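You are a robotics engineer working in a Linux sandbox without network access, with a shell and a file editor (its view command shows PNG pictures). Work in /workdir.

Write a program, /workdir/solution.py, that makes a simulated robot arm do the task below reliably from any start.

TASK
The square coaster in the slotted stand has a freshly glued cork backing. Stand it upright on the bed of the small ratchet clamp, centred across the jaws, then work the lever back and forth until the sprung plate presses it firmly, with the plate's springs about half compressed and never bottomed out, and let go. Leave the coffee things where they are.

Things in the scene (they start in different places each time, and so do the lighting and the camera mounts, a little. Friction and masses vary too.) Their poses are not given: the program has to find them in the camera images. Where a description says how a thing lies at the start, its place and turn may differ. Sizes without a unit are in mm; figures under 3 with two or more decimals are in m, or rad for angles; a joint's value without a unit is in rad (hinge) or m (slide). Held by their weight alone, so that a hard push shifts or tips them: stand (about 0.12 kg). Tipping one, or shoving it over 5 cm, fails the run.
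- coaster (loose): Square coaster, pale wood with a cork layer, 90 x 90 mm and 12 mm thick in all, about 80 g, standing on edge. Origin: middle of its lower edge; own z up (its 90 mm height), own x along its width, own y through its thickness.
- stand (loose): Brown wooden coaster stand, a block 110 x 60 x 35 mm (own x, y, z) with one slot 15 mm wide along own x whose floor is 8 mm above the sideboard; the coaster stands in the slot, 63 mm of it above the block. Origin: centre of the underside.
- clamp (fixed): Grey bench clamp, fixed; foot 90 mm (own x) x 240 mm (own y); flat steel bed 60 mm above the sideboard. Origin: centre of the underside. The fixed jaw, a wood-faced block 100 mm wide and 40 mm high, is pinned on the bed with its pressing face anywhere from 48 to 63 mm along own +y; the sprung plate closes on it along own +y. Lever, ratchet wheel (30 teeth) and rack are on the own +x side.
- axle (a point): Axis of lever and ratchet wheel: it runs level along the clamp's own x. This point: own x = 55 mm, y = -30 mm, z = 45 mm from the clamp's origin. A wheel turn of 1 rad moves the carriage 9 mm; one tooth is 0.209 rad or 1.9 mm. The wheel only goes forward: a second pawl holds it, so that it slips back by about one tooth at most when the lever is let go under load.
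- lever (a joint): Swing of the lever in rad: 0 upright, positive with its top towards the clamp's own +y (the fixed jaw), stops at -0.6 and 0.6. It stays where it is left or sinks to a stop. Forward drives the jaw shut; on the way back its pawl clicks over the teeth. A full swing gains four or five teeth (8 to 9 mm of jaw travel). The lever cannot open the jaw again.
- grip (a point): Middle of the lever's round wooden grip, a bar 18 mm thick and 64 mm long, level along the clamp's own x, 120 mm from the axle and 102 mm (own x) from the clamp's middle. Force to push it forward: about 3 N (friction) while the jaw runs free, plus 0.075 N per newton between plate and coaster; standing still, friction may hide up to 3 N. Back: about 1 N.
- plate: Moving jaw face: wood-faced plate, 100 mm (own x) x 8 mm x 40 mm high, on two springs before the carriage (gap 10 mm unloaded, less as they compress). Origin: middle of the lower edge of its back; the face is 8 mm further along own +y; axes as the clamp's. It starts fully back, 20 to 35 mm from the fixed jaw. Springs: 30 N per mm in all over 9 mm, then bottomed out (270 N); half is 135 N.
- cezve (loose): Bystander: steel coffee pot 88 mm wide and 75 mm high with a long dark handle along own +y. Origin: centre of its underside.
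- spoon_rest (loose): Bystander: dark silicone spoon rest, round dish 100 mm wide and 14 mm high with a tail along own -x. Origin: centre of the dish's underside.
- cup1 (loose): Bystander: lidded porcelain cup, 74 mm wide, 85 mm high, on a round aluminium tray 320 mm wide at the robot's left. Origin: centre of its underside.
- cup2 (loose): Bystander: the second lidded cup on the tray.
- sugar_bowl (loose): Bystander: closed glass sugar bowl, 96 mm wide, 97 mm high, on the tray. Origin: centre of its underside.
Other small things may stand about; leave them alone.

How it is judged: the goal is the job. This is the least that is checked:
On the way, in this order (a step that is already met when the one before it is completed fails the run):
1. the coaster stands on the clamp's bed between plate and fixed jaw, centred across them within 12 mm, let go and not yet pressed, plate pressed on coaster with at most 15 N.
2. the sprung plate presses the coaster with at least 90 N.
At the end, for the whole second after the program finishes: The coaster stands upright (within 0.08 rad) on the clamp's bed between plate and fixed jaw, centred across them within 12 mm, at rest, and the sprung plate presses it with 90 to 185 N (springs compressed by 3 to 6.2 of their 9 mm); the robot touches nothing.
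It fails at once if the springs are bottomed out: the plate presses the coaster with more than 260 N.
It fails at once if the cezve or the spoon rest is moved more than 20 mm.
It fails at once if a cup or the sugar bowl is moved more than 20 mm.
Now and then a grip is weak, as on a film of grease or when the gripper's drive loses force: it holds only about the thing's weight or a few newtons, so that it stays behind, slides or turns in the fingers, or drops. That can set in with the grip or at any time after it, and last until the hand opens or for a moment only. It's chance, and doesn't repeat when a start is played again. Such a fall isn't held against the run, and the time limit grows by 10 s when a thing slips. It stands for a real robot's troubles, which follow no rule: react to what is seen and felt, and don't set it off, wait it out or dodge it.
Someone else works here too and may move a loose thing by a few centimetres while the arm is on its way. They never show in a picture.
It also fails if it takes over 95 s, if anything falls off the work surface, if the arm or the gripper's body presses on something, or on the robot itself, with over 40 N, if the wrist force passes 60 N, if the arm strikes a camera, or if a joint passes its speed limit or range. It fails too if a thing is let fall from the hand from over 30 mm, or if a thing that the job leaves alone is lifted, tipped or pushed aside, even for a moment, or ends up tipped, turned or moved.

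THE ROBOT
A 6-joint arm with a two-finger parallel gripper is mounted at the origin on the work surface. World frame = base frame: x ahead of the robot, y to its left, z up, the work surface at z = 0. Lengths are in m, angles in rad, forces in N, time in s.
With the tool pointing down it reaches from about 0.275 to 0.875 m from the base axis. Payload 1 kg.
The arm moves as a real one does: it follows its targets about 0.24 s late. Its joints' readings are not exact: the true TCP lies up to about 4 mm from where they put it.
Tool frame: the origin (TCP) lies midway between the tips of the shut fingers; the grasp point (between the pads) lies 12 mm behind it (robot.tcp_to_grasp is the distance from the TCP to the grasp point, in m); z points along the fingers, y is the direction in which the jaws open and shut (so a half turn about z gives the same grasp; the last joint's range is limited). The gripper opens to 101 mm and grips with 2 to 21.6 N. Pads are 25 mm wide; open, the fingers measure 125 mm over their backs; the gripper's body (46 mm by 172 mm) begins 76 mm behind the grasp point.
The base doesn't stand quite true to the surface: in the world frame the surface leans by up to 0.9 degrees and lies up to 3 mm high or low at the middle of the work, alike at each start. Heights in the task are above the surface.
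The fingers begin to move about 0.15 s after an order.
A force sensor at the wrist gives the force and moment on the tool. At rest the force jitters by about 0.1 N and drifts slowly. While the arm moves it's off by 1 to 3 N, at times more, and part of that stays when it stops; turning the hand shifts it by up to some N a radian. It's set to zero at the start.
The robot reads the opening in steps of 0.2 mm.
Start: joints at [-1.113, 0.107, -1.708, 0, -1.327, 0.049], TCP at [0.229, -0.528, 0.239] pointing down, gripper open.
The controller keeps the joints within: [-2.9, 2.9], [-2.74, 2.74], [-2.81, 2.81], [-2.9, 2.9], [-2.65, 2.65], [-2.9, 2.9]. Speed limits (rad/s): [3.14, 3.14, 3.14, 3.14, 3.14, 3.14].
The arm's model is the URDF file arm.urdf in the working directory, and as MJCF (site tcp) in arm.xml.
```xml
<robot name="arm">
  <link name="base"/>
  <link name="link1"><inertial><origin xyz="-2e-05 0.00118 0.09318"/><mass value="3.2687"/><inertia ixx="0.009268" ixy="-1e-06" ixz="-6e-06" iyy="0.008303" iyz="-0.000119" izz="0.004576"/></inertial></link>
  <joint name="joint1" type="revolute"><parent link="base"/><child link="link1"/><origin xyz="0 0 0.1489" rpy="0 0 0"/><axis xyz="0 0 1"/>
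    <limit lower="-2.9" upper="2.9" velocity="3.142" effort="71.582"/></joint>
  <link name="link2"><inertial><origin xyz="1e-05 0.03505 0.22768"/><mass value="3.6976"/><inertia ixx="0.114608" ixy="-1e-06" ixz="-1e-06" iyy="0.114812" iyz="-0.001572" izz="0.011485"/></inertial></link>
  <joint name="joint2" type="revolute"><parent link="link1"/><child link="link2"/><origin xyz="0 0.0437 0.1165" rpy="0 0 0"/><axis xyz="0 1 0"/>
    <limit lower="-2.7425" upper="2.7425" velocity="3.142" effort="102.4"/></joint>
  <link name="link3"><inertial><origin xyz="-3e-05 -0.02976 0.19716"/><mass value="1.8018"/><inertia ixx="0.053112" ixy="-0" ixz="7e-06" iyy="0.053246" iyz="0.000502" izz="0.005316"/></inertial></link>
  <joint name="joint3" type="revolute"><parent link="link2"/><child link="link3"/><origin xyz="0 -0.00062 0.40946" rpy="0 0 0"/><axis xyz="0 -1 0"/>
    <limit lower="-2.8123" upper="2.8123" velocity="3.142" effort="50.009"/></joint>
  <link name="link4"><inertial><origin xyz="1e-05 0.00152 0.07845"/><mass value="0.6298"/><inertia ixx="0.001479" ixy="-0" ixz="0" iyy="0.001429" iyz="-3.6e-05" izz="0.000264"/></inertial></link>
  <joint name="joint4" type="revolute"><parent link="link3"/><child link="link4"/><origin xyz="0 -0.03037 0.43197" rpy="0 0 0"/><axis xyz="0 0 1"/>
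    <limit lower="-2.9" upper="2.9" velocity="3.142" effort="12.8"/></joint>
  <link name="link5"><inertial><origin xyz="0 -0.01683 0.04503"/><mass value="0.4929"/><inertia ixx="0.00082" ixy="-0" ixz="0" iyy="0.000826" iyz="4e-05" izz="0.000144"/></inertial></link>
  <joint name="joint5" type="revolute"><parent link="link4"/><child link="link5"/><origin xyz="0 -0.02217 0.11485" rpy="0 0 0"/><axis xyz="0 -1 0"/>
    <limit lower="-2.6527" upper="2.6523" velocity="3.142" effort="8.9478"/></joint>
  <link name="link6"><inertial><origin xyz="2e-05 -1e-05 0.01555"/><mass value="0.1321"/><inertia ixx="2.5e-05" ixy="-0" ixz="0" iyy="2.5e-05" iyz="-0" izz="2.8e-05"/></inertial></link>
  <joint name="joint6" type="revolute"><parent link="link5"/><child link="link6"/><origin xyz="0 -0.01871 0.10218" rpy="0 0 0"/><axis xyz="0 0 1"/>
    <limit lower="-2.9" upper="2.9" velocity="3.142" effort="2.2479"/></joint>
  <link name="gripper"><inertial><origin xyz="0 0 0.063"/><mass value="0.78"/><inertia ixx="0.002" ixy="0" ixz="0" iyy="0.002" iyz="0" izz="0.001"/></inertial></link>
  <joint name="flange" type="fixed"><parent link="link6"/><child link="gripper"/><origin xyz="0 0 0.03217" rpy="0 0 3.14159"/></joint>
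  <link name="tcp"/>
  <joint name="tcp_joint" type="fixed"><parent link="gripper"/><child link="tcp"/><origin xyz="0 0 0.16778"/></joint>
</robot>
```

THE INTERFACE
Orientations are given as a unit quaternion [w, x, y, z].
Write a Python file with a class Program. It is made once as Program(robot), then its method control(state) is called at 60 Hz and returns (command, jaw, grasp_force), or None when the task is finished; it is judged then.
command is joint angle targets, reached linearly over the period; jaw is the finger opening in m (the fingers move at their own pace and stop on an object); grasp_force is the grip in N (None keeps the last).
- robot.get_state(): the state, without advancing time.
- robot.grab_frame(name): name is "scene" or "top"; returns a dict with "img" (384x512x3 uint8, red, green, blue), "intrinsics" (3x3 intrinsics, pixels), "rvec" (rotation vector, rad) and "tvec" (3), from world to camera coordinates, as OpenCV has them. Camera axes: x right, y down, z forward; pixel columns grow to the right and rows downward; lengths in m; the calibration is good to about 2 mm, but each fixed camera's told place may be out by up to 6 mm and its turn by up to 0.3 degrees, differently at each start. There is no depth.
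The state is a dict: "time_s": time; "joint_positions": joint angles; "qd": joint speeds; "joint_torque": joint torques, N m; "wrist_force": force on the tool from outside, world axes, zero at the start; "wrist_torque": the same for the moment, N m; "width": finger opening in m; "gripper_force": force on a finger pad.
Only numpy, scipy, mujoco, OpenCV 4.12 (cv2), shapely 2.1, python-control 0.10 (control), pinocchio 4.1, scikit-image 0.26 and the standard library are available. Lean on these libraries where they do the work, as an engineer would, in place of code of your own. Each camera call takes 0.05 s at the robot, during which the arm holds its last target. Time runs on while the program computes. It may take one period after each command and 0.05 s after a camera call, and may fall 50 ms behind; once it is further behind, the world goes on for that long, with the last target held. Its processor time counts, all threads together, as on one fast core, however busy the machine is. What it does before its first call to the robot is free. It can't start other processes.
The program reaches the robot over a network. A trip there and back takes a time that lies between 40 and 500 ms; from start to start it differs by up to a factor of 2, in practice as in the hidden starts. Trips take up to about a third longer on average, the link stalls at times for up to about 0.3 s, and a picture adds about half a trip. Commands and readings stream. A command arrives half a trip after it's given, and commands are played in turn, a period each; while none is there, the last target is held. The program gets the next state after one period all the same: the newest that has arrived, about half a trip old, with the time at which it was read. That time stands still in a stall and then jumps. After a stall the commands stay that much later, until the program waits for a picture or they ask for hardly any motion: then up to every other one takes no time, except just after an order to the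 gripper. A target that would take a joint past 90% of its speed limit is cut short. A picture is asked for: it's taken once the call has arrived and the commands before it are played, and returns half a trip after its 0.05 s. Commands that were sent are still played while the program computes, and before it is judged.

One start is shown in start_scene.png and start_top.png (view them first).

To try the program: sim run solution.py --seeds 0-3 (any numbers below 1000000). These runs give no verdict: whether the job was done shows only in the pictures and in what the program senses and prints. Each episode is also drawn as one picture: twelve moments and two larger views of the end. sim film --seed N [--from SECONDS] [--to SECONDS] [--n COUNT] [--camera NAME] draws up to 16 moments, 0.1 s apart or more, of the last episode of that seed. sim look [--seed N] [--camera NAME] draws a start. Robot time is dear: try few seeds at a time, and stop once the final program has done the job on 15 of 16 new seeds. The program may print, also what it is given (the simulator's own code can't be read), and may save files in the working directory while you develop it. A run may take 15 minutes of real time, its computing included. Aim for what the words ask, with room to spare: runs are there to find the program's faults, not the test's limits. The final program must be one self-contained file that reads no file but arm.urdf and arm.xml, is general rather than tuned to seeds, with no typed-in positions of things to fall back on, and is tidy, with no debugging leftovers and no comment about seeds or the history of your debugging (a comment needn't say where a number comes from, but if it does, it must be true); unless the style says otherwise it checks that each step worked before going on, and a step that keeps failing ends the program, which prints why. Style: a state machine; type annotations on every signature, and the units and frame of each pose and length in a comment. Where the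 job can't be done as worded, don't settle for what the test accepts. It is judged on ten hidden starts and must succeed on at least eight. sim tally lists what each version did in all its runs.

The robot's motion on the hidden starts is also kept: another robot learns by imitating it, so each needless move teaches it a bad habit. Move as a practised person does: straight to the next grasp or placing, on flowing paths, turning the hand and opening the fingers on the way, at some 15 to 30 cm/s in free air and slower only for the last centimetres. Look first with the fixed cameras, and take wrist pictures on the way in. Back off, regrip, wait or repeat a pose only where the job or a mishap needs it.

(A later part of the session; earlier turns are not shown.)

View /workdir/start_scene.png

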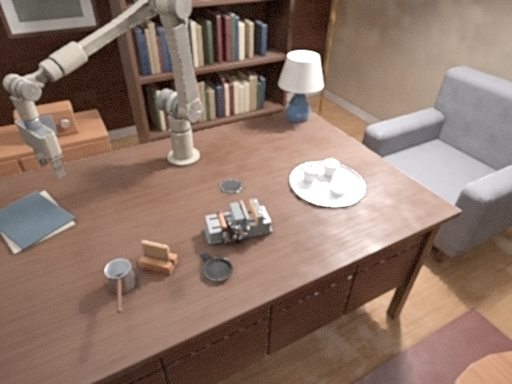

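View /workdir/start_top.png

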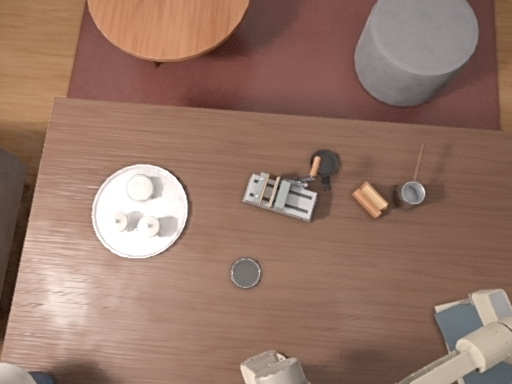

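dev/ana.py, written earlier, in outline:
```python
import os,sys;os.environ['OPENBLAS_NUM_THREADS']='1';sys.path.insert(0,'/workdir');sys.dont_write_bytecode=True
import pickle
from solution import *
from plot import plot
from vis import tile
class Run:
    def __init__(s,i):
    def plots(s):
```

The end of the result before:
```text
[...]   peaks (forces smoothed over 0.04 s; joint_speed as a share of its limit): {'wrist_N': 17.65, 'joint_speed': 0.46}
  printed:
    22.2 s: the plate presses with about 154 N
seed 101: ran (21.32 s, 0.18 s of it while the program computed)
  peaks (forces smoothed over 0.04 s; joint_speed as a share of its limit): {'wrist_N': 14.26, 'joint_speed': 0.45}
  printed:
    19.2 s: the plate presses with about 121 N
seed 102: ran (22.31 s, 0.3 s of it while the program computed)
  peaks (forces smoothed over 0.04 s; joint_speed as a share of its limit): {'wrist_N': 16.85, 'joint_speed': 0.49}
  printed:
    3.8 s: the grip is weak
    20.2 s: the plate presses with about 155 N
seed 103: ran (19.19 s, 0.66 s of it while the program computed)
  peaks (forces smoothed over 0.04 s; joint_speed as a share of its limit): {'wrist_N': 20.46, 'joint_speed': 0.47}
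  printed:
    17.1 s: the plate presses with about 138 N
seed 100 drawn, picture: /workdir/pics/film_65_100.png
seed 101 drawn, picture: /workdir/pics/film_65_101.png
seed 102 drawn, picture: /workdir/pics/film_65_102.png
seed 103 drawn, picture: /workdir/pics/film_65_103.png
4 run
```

```bash
cd /workdir && cat > dev/ends.py <<'E'
import sys,glob,cv2,numpy as np
rows=[]
for s in sys.argv[1:]:
    f=sorted(glob.glob(f'/workdir/pics/film_*_{s}.png'),key=lambda x:int(x.split('_')[-2]))[-1];im=cv2.imread(f)[675:]
    a=cv2.resize(im[130:340,170:450],None,fx=1.8,fy=1.8,interpolation=cv2.INTER_CUBIC);b=cv2.resize(im[110:320,780:1060],None,fx=1.8,fy=1.8,interpolation=cv2.INTER_CUBIC)
    r=np.hstack([a,b]);cv2.putText(r,s,(5,22),0,.8,(0,255,255),2);rows.append(r)
cv2.imwrite('/tmp/e.png',np.vstack([np.hstack(rows[k:k+2]) for k in range(0,len(rows),2)]))
E
python dev/ends.py 100 101 102 103
```

View /tmp/e.png

View /workdir/pics/film_65_103.png

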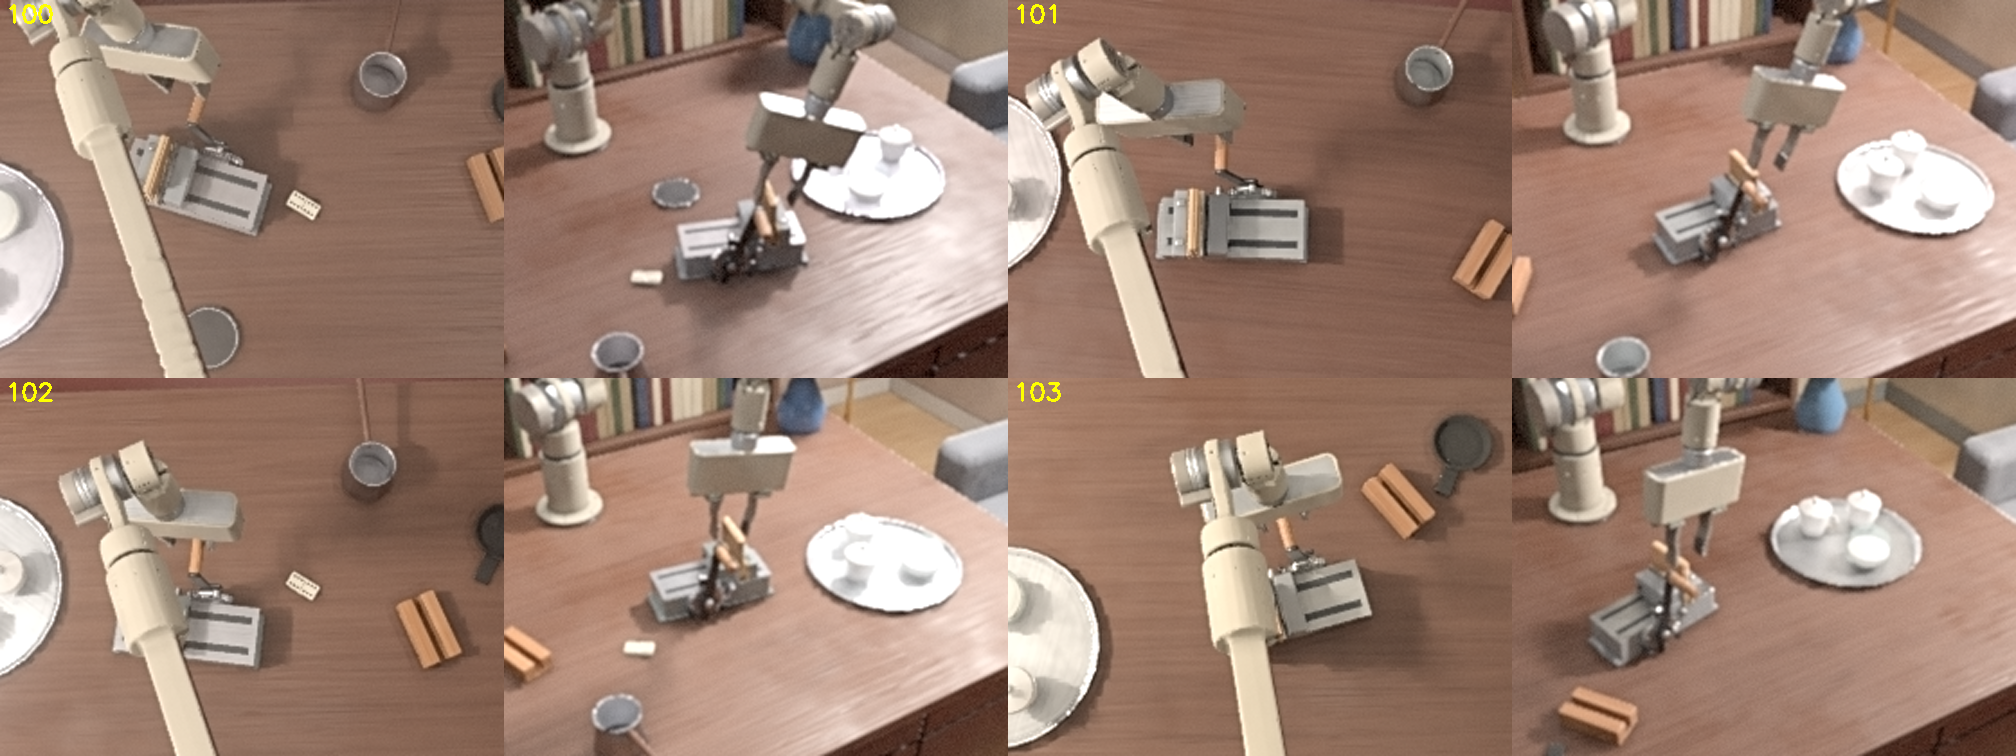

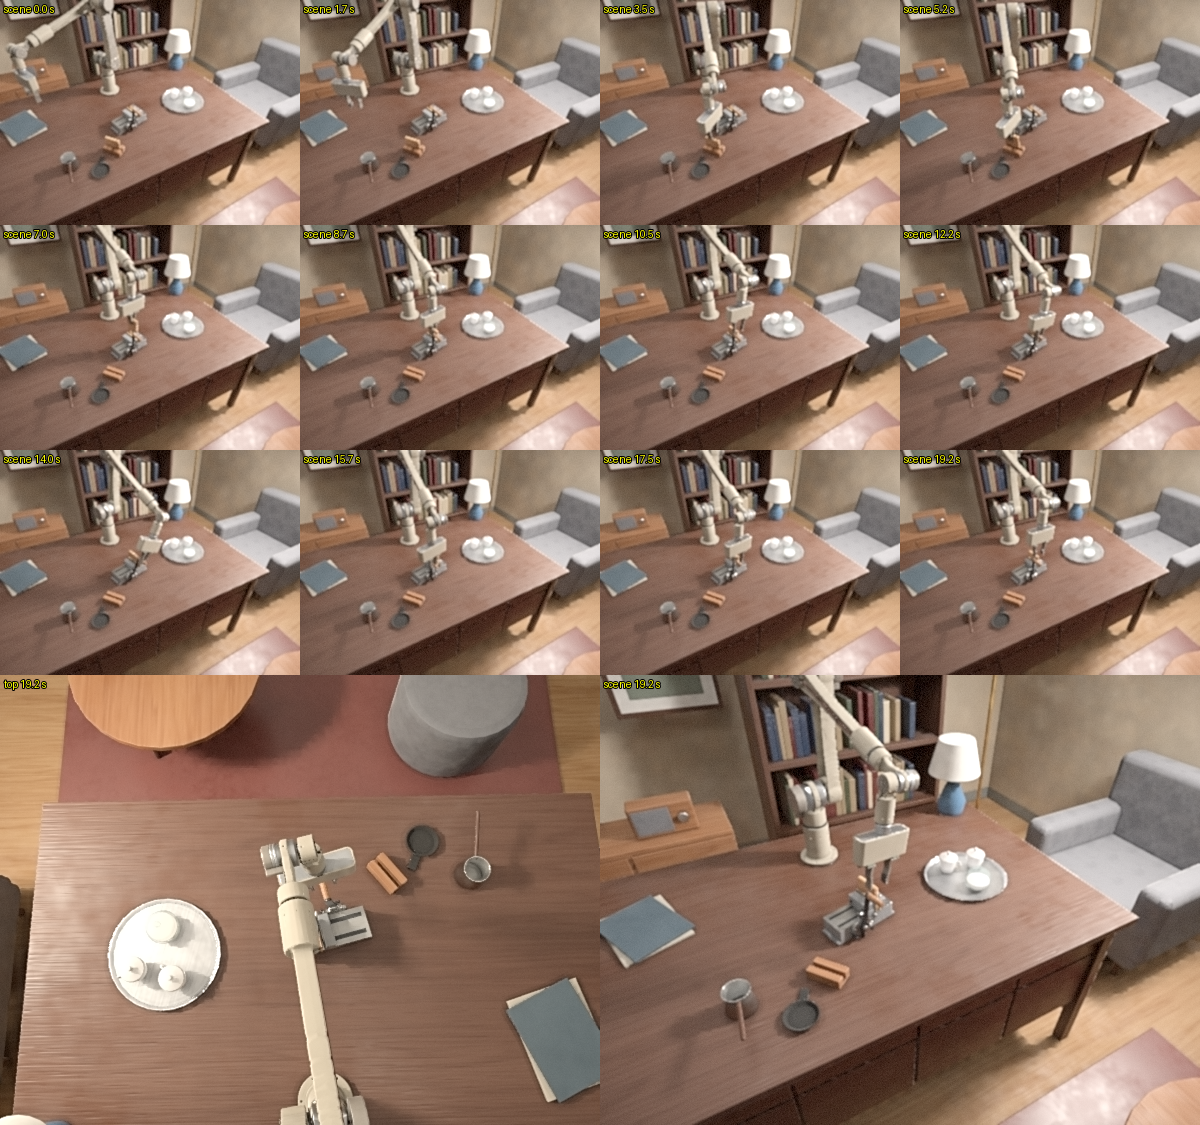

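```bash
cd /workdir/dev && python - <<'E'
from ana import *
for i in range(100,140):
    try:r=Run(i)
    except: continue
    for k in np.flatnonzero((r.tag[1:]=='CARRY')&(r.tag[:-1]!='CARRY'))+1:
        m=(r.t>r.t[k]+.08)&(r.t<r.t[k]+.35)
        if m.any() and r.gf[m].min()<19: print(i,r.t[k].round(2),r.gf[k:k+30:2])
E
cd ..; sim run solution.py --seeds 104-107; python dev/ends.py 104 105 106 107
```

View /tmp/e.png

```text
107 4.27 [21.  21.  21.  21.  21.  21.   8.3  6.4  6.1  6.   5.9  5.9  5.9  5.9  5.9]
111 3.95 [ 2.5 21.  21.  21.  21.  21.  11.8  4.9  3.9  3.7  3.6  3.6  3.6  3.6  3.6]
128 3.75 [ 5.1 21.  21.  21.  21.  11.8  5.8  4.2  3.9  3.8  3.8  3.8  3.8  0.   0. ]
128 4.77 [ 1.4 21.  21.  21.  21.  21.  21.  21.   0.   0.   0.   0.   0.   0.   0. ]
133 23.78 [22.  21.  21.  21.  21.  21.  12.5  8.8  7.7  7.4  7.4  7.4  7.4  7.4  0. ]
136 13.48 [ 2.6 22.1 21.8 21.9 22.  22.1 21.9 15.  13.3 12.6 12.3 12.2 12.3 12.4 12.4]
seed 104: ran (21.18 s, 0.39 s of it while the program computed)
  peaks (forces smoothed over 0.04 s; joint_speed as a share of its limit): {'wrist_N': 16.07, 'joint_speed': 0.46}
  printed:
    19.1 s: the plate presses with about 137 N
seed 105: ran (20.38 s, 0.34 s of it while the program computed)
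  peaks (forces smoothed over 0.04 s; joint_speed as a share of its limit): {'wrist_N': 17.3, 'joint_speed': 0.45}
  printed:
    18.2 s: the plate presses with about 155 N
seed 106: ran (19.94 s, 0.48 s of it while the program computed)
  peaks (forces smoothed over 0.04 s; joint_speed as a share of its limit): {'wrist_N': 16.28, 'joint_speed': 0.43}
  printed:
    17.8 s: the plate presses with about 129 N
seed 107: ran (18.16 s, 0.41 s of it while the program computed)
  peaks (forces smoothed over 0.04 s; joint_speed as a share of its limit): {'wrist_N': 16.74, 'joint_speed': 0.43}
  printed:
    16.0 s: the plate presses with about 154 N
seed 104 drawn, picture: /workdir/pics/film_69_104.png
seed 105 drawn, picture: /workdir/pics/film_69_105.png
seed 106 drawn, picture: /workdir/pics/film_69_106.png
seed 107 drawn, picture: /workdir/pics/film_69_107.png
4 run
```

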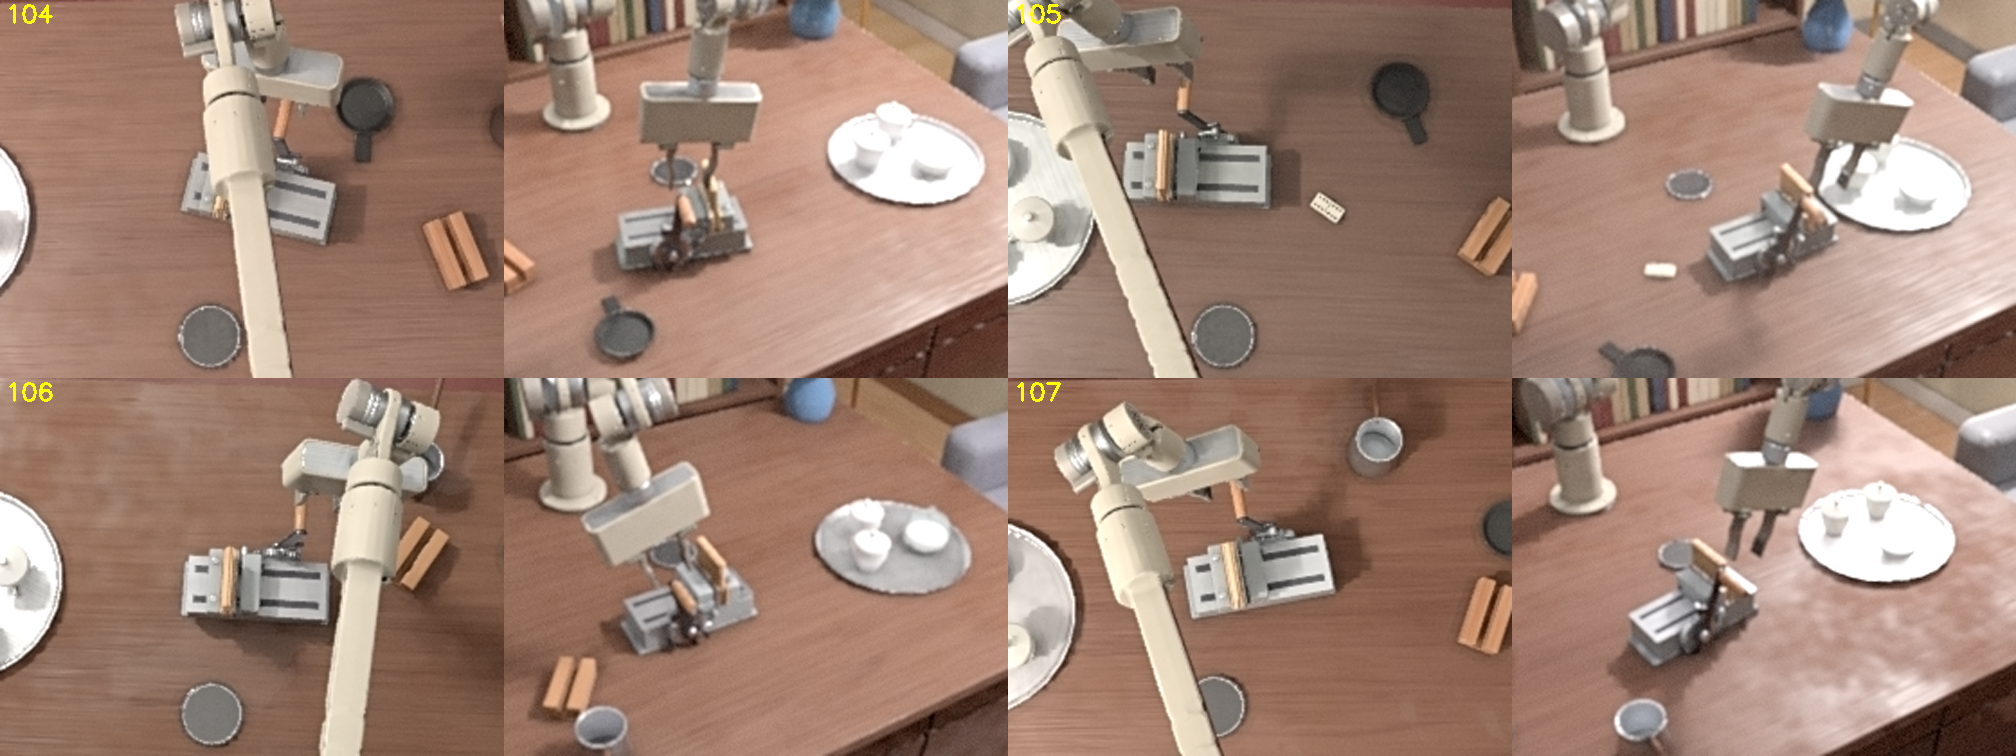

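```bash
cd /workdir; sim run solution.py --seeds 108-111; python dev/ends.py 108 109 110 111
```

View /tmp/e.png

```text
seed 108: ran (18.83 s, 0.51 s of it while the program computed)
  peaks (forces smoothed over 0.04 s; joint_speed as a share of its limit): {'wrist_N': 17.29, 'joint_speed': 0.48}
  printed:
    16.7 s: the plate presses with about 156 N
seed 109: ran (21.15 s, 0.42 s of it while the program computed)
  peaks (forces smoothed over 0.04 s; joint_speed as a share of its limit): {'wrist_N': 17.99, 'joint_speed': 0.53}
  printed:
    18.8 s: the plate presses with about 164 N
seed 110: ran (23.16 s, 0.55 s of it while the program computed)
  peaks (forces smoothed over 0.04 s; joint_speed as a share of its limit): {'wrist_N': 16.19, 'joint_speed': 0.45}
  printed:
    21.1 s: the plate presses with about 137 N
seed 111: ran (21.37 s, 0.52 s of it while the program computed)
  peaks (forces smoothed over 0.04 s; joint_speed as a share of its limit): {'wrist_N': 16.28, 'joint_speed': 0.48}
  printed:
    4.8 s: the coaster slipped out of the fingers
    19.2 s: the plate presses with about 145 N
seed 108 drawn, picture: /workdir/pics/film_73_108.png
seed 109 drawn, picture: /workdir/pics/film_73_109.png
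seed 110 drawn, picture: /workdir/pics/film_73_110.png
seed 111 drawn, picture: /workdir/pics/film_73_111.png
4 run
```

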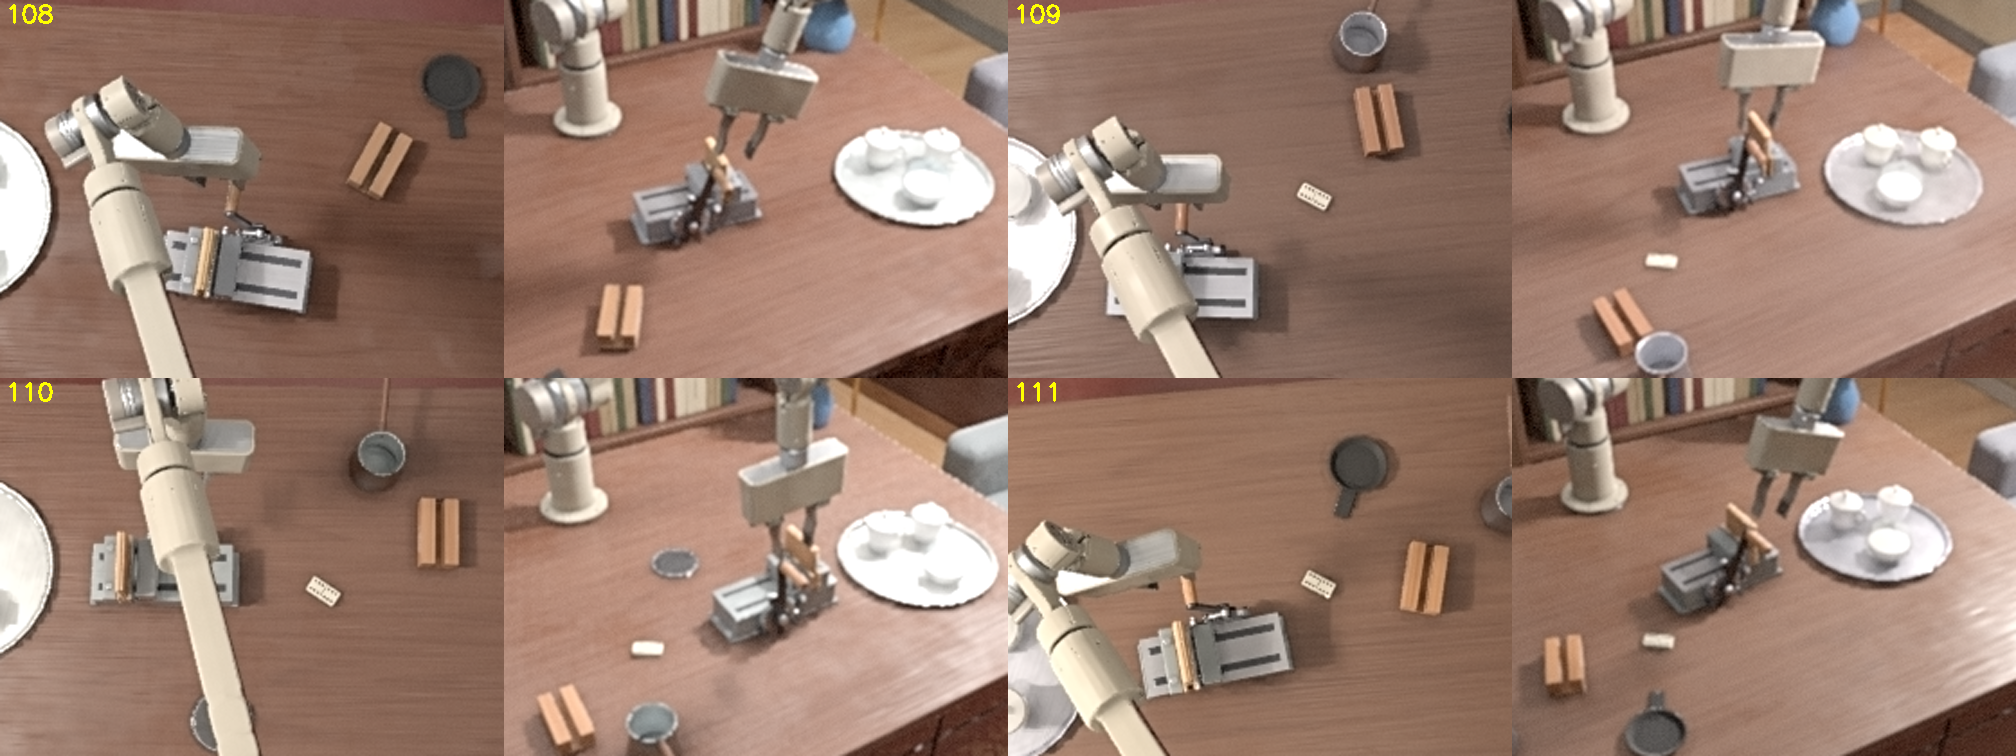

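```bash
cd /workdir; sim film --seed 111 --from 3.6 --to 8 --n 12; sim run solution.py --seeds 112-115; python dev/ends.py 112 113 114 115; sim tally | tail -6
```

View /tmp/e.png

```text
picture: /workdir/pics/part_0_111.png
seed 112: ran (20.43 s, 0.62 s of it while the program computed)
  peaks (forces smoothed over 0.04 s; joint_speed as a share of its limit): {'wrist_N': 17.1, 'joint_speed': 0.53}
  printed:
    18.3 s: the plate presses with about 141 N
seed 113: ran (21.37 s, 0.28 s of it while the program computed)
  peaks (forces smoothed over 0.04 s; joint_speed as a share of its limit): {'wrist_N': 15.33, 'joint_speed': 0.47}
  printed:
    19.2 s: the plate presses with about 138 N
seed 114: ran (21.27 s, 0.57 s of it while the program computed)
  peaks (forces smoothed over 0.04 s; joint_speed as a share of its limit): {'wrist_N': 16.33, 'joint_speed': 0.44}
  printed:
    19.1 s: the plate presses with about 126 N
seed 115: ran (19.02 s, 0.47 s of it while the program computed)
  peaks (forces smoothed over 0.04 s; joint_speed as a share of its limit): {'wrist_N': 16.93, 'joint_speed': 0.44}
  printed:
    16.9 s: the plate presses with about 135 N
seed 112 drawn, picture: /workdir/pics/film_77_112.png
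seed 113 drawn, picture: /workdir/pics/film_77_113.png
seed 114 drawn, picture: /workdir/pics/film_77_114.png
seed 115 drawn, picture: /workdir/pics/film_77_115.png
4 run
version 7, dev/drop.py: 10 runs, on seeds 10-19; peak wrist force 3 N, highest fall 146 mm, largest shift of a thing to be left alone 5 mm
version 8, dev/drop.py: 4 runs, on seeds 11-13,17; peak wrist force 18 N, highest fall 37 mm, largest shift of a thing to be left alone 8 mm
version 9, dev/check.py: 4 runs, on seeds 20-23; peak wrist force 17 N, highest fall 0 mm, largest shift of a thing to be left alone 2 mm
version 10, dev/drop.py: 4 runs, on seeds 10,14,16,18; peak wrist force 29 N, highest fall 104 mm, largest shift of a thing to be left alone 2 mm
version 11, dev/moved.py: 3 runs, on seeds 24-26; peak wrist force 28 N, highest fall 0 mm, largest shift of a thing to be left alone 51 mm
version 12, solution.py as it stands: 16 runs, on seeds 100-115; peak wrist force 20 N, highest fall 11 mm, largest shift of a thing to be left alone 5 mm
```

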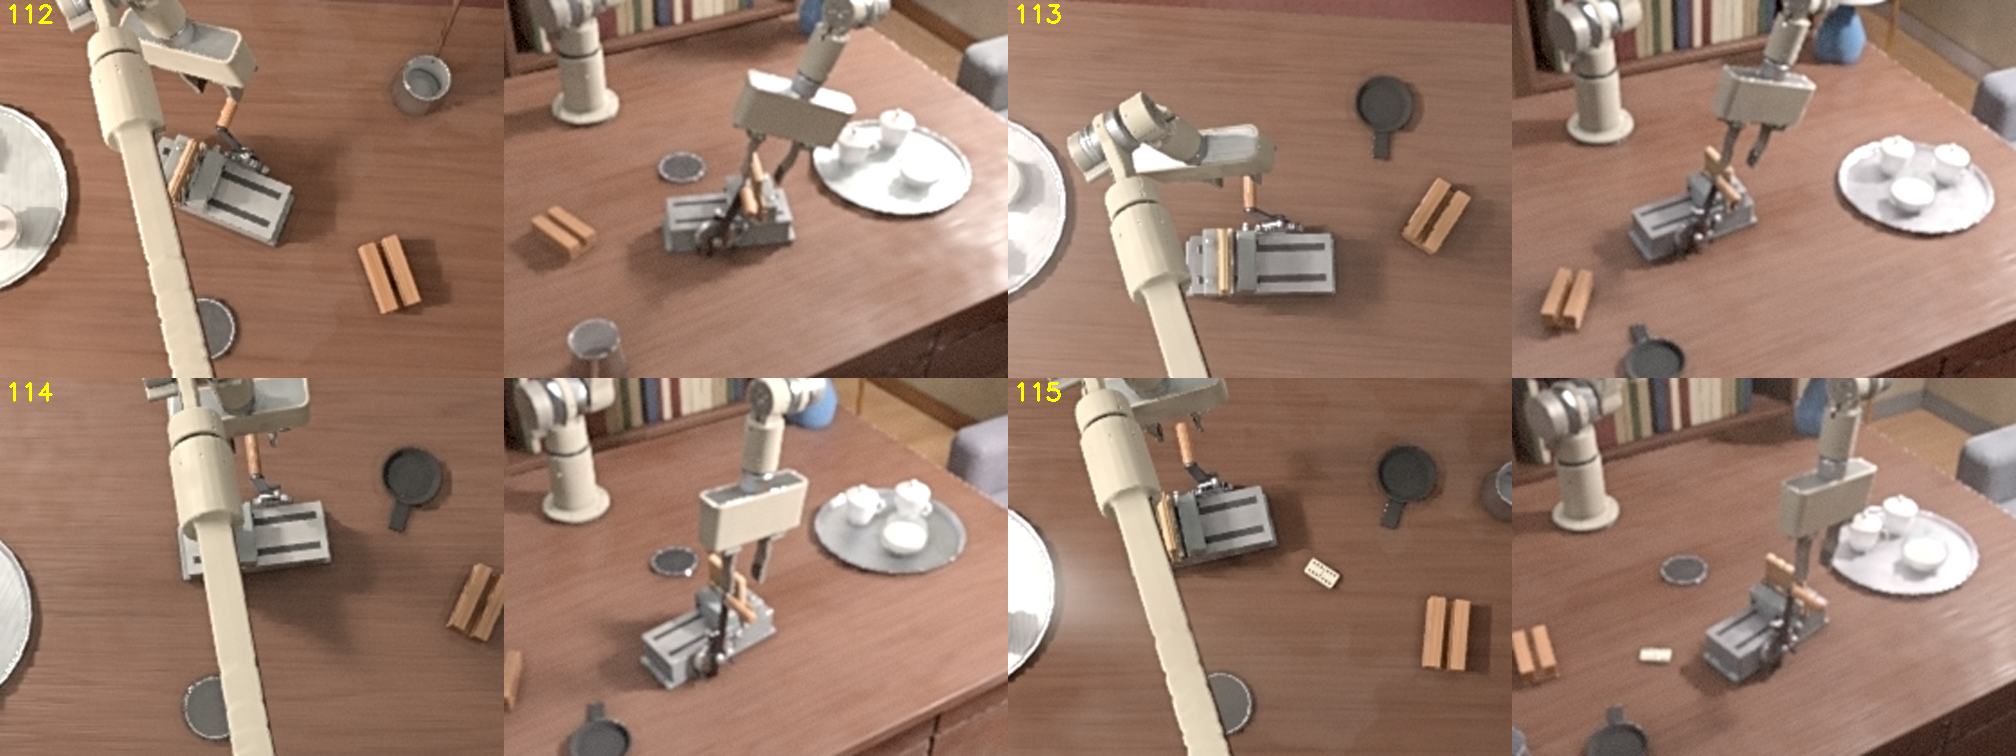

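View /workdir/pics/part_0_111.png

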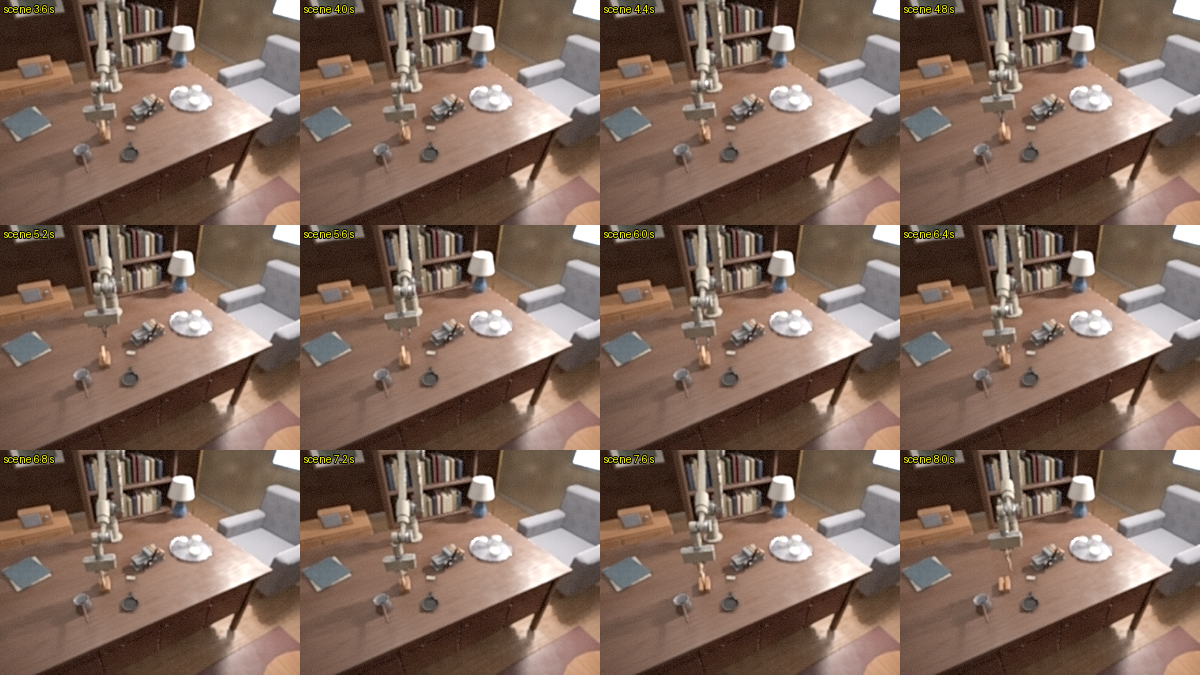

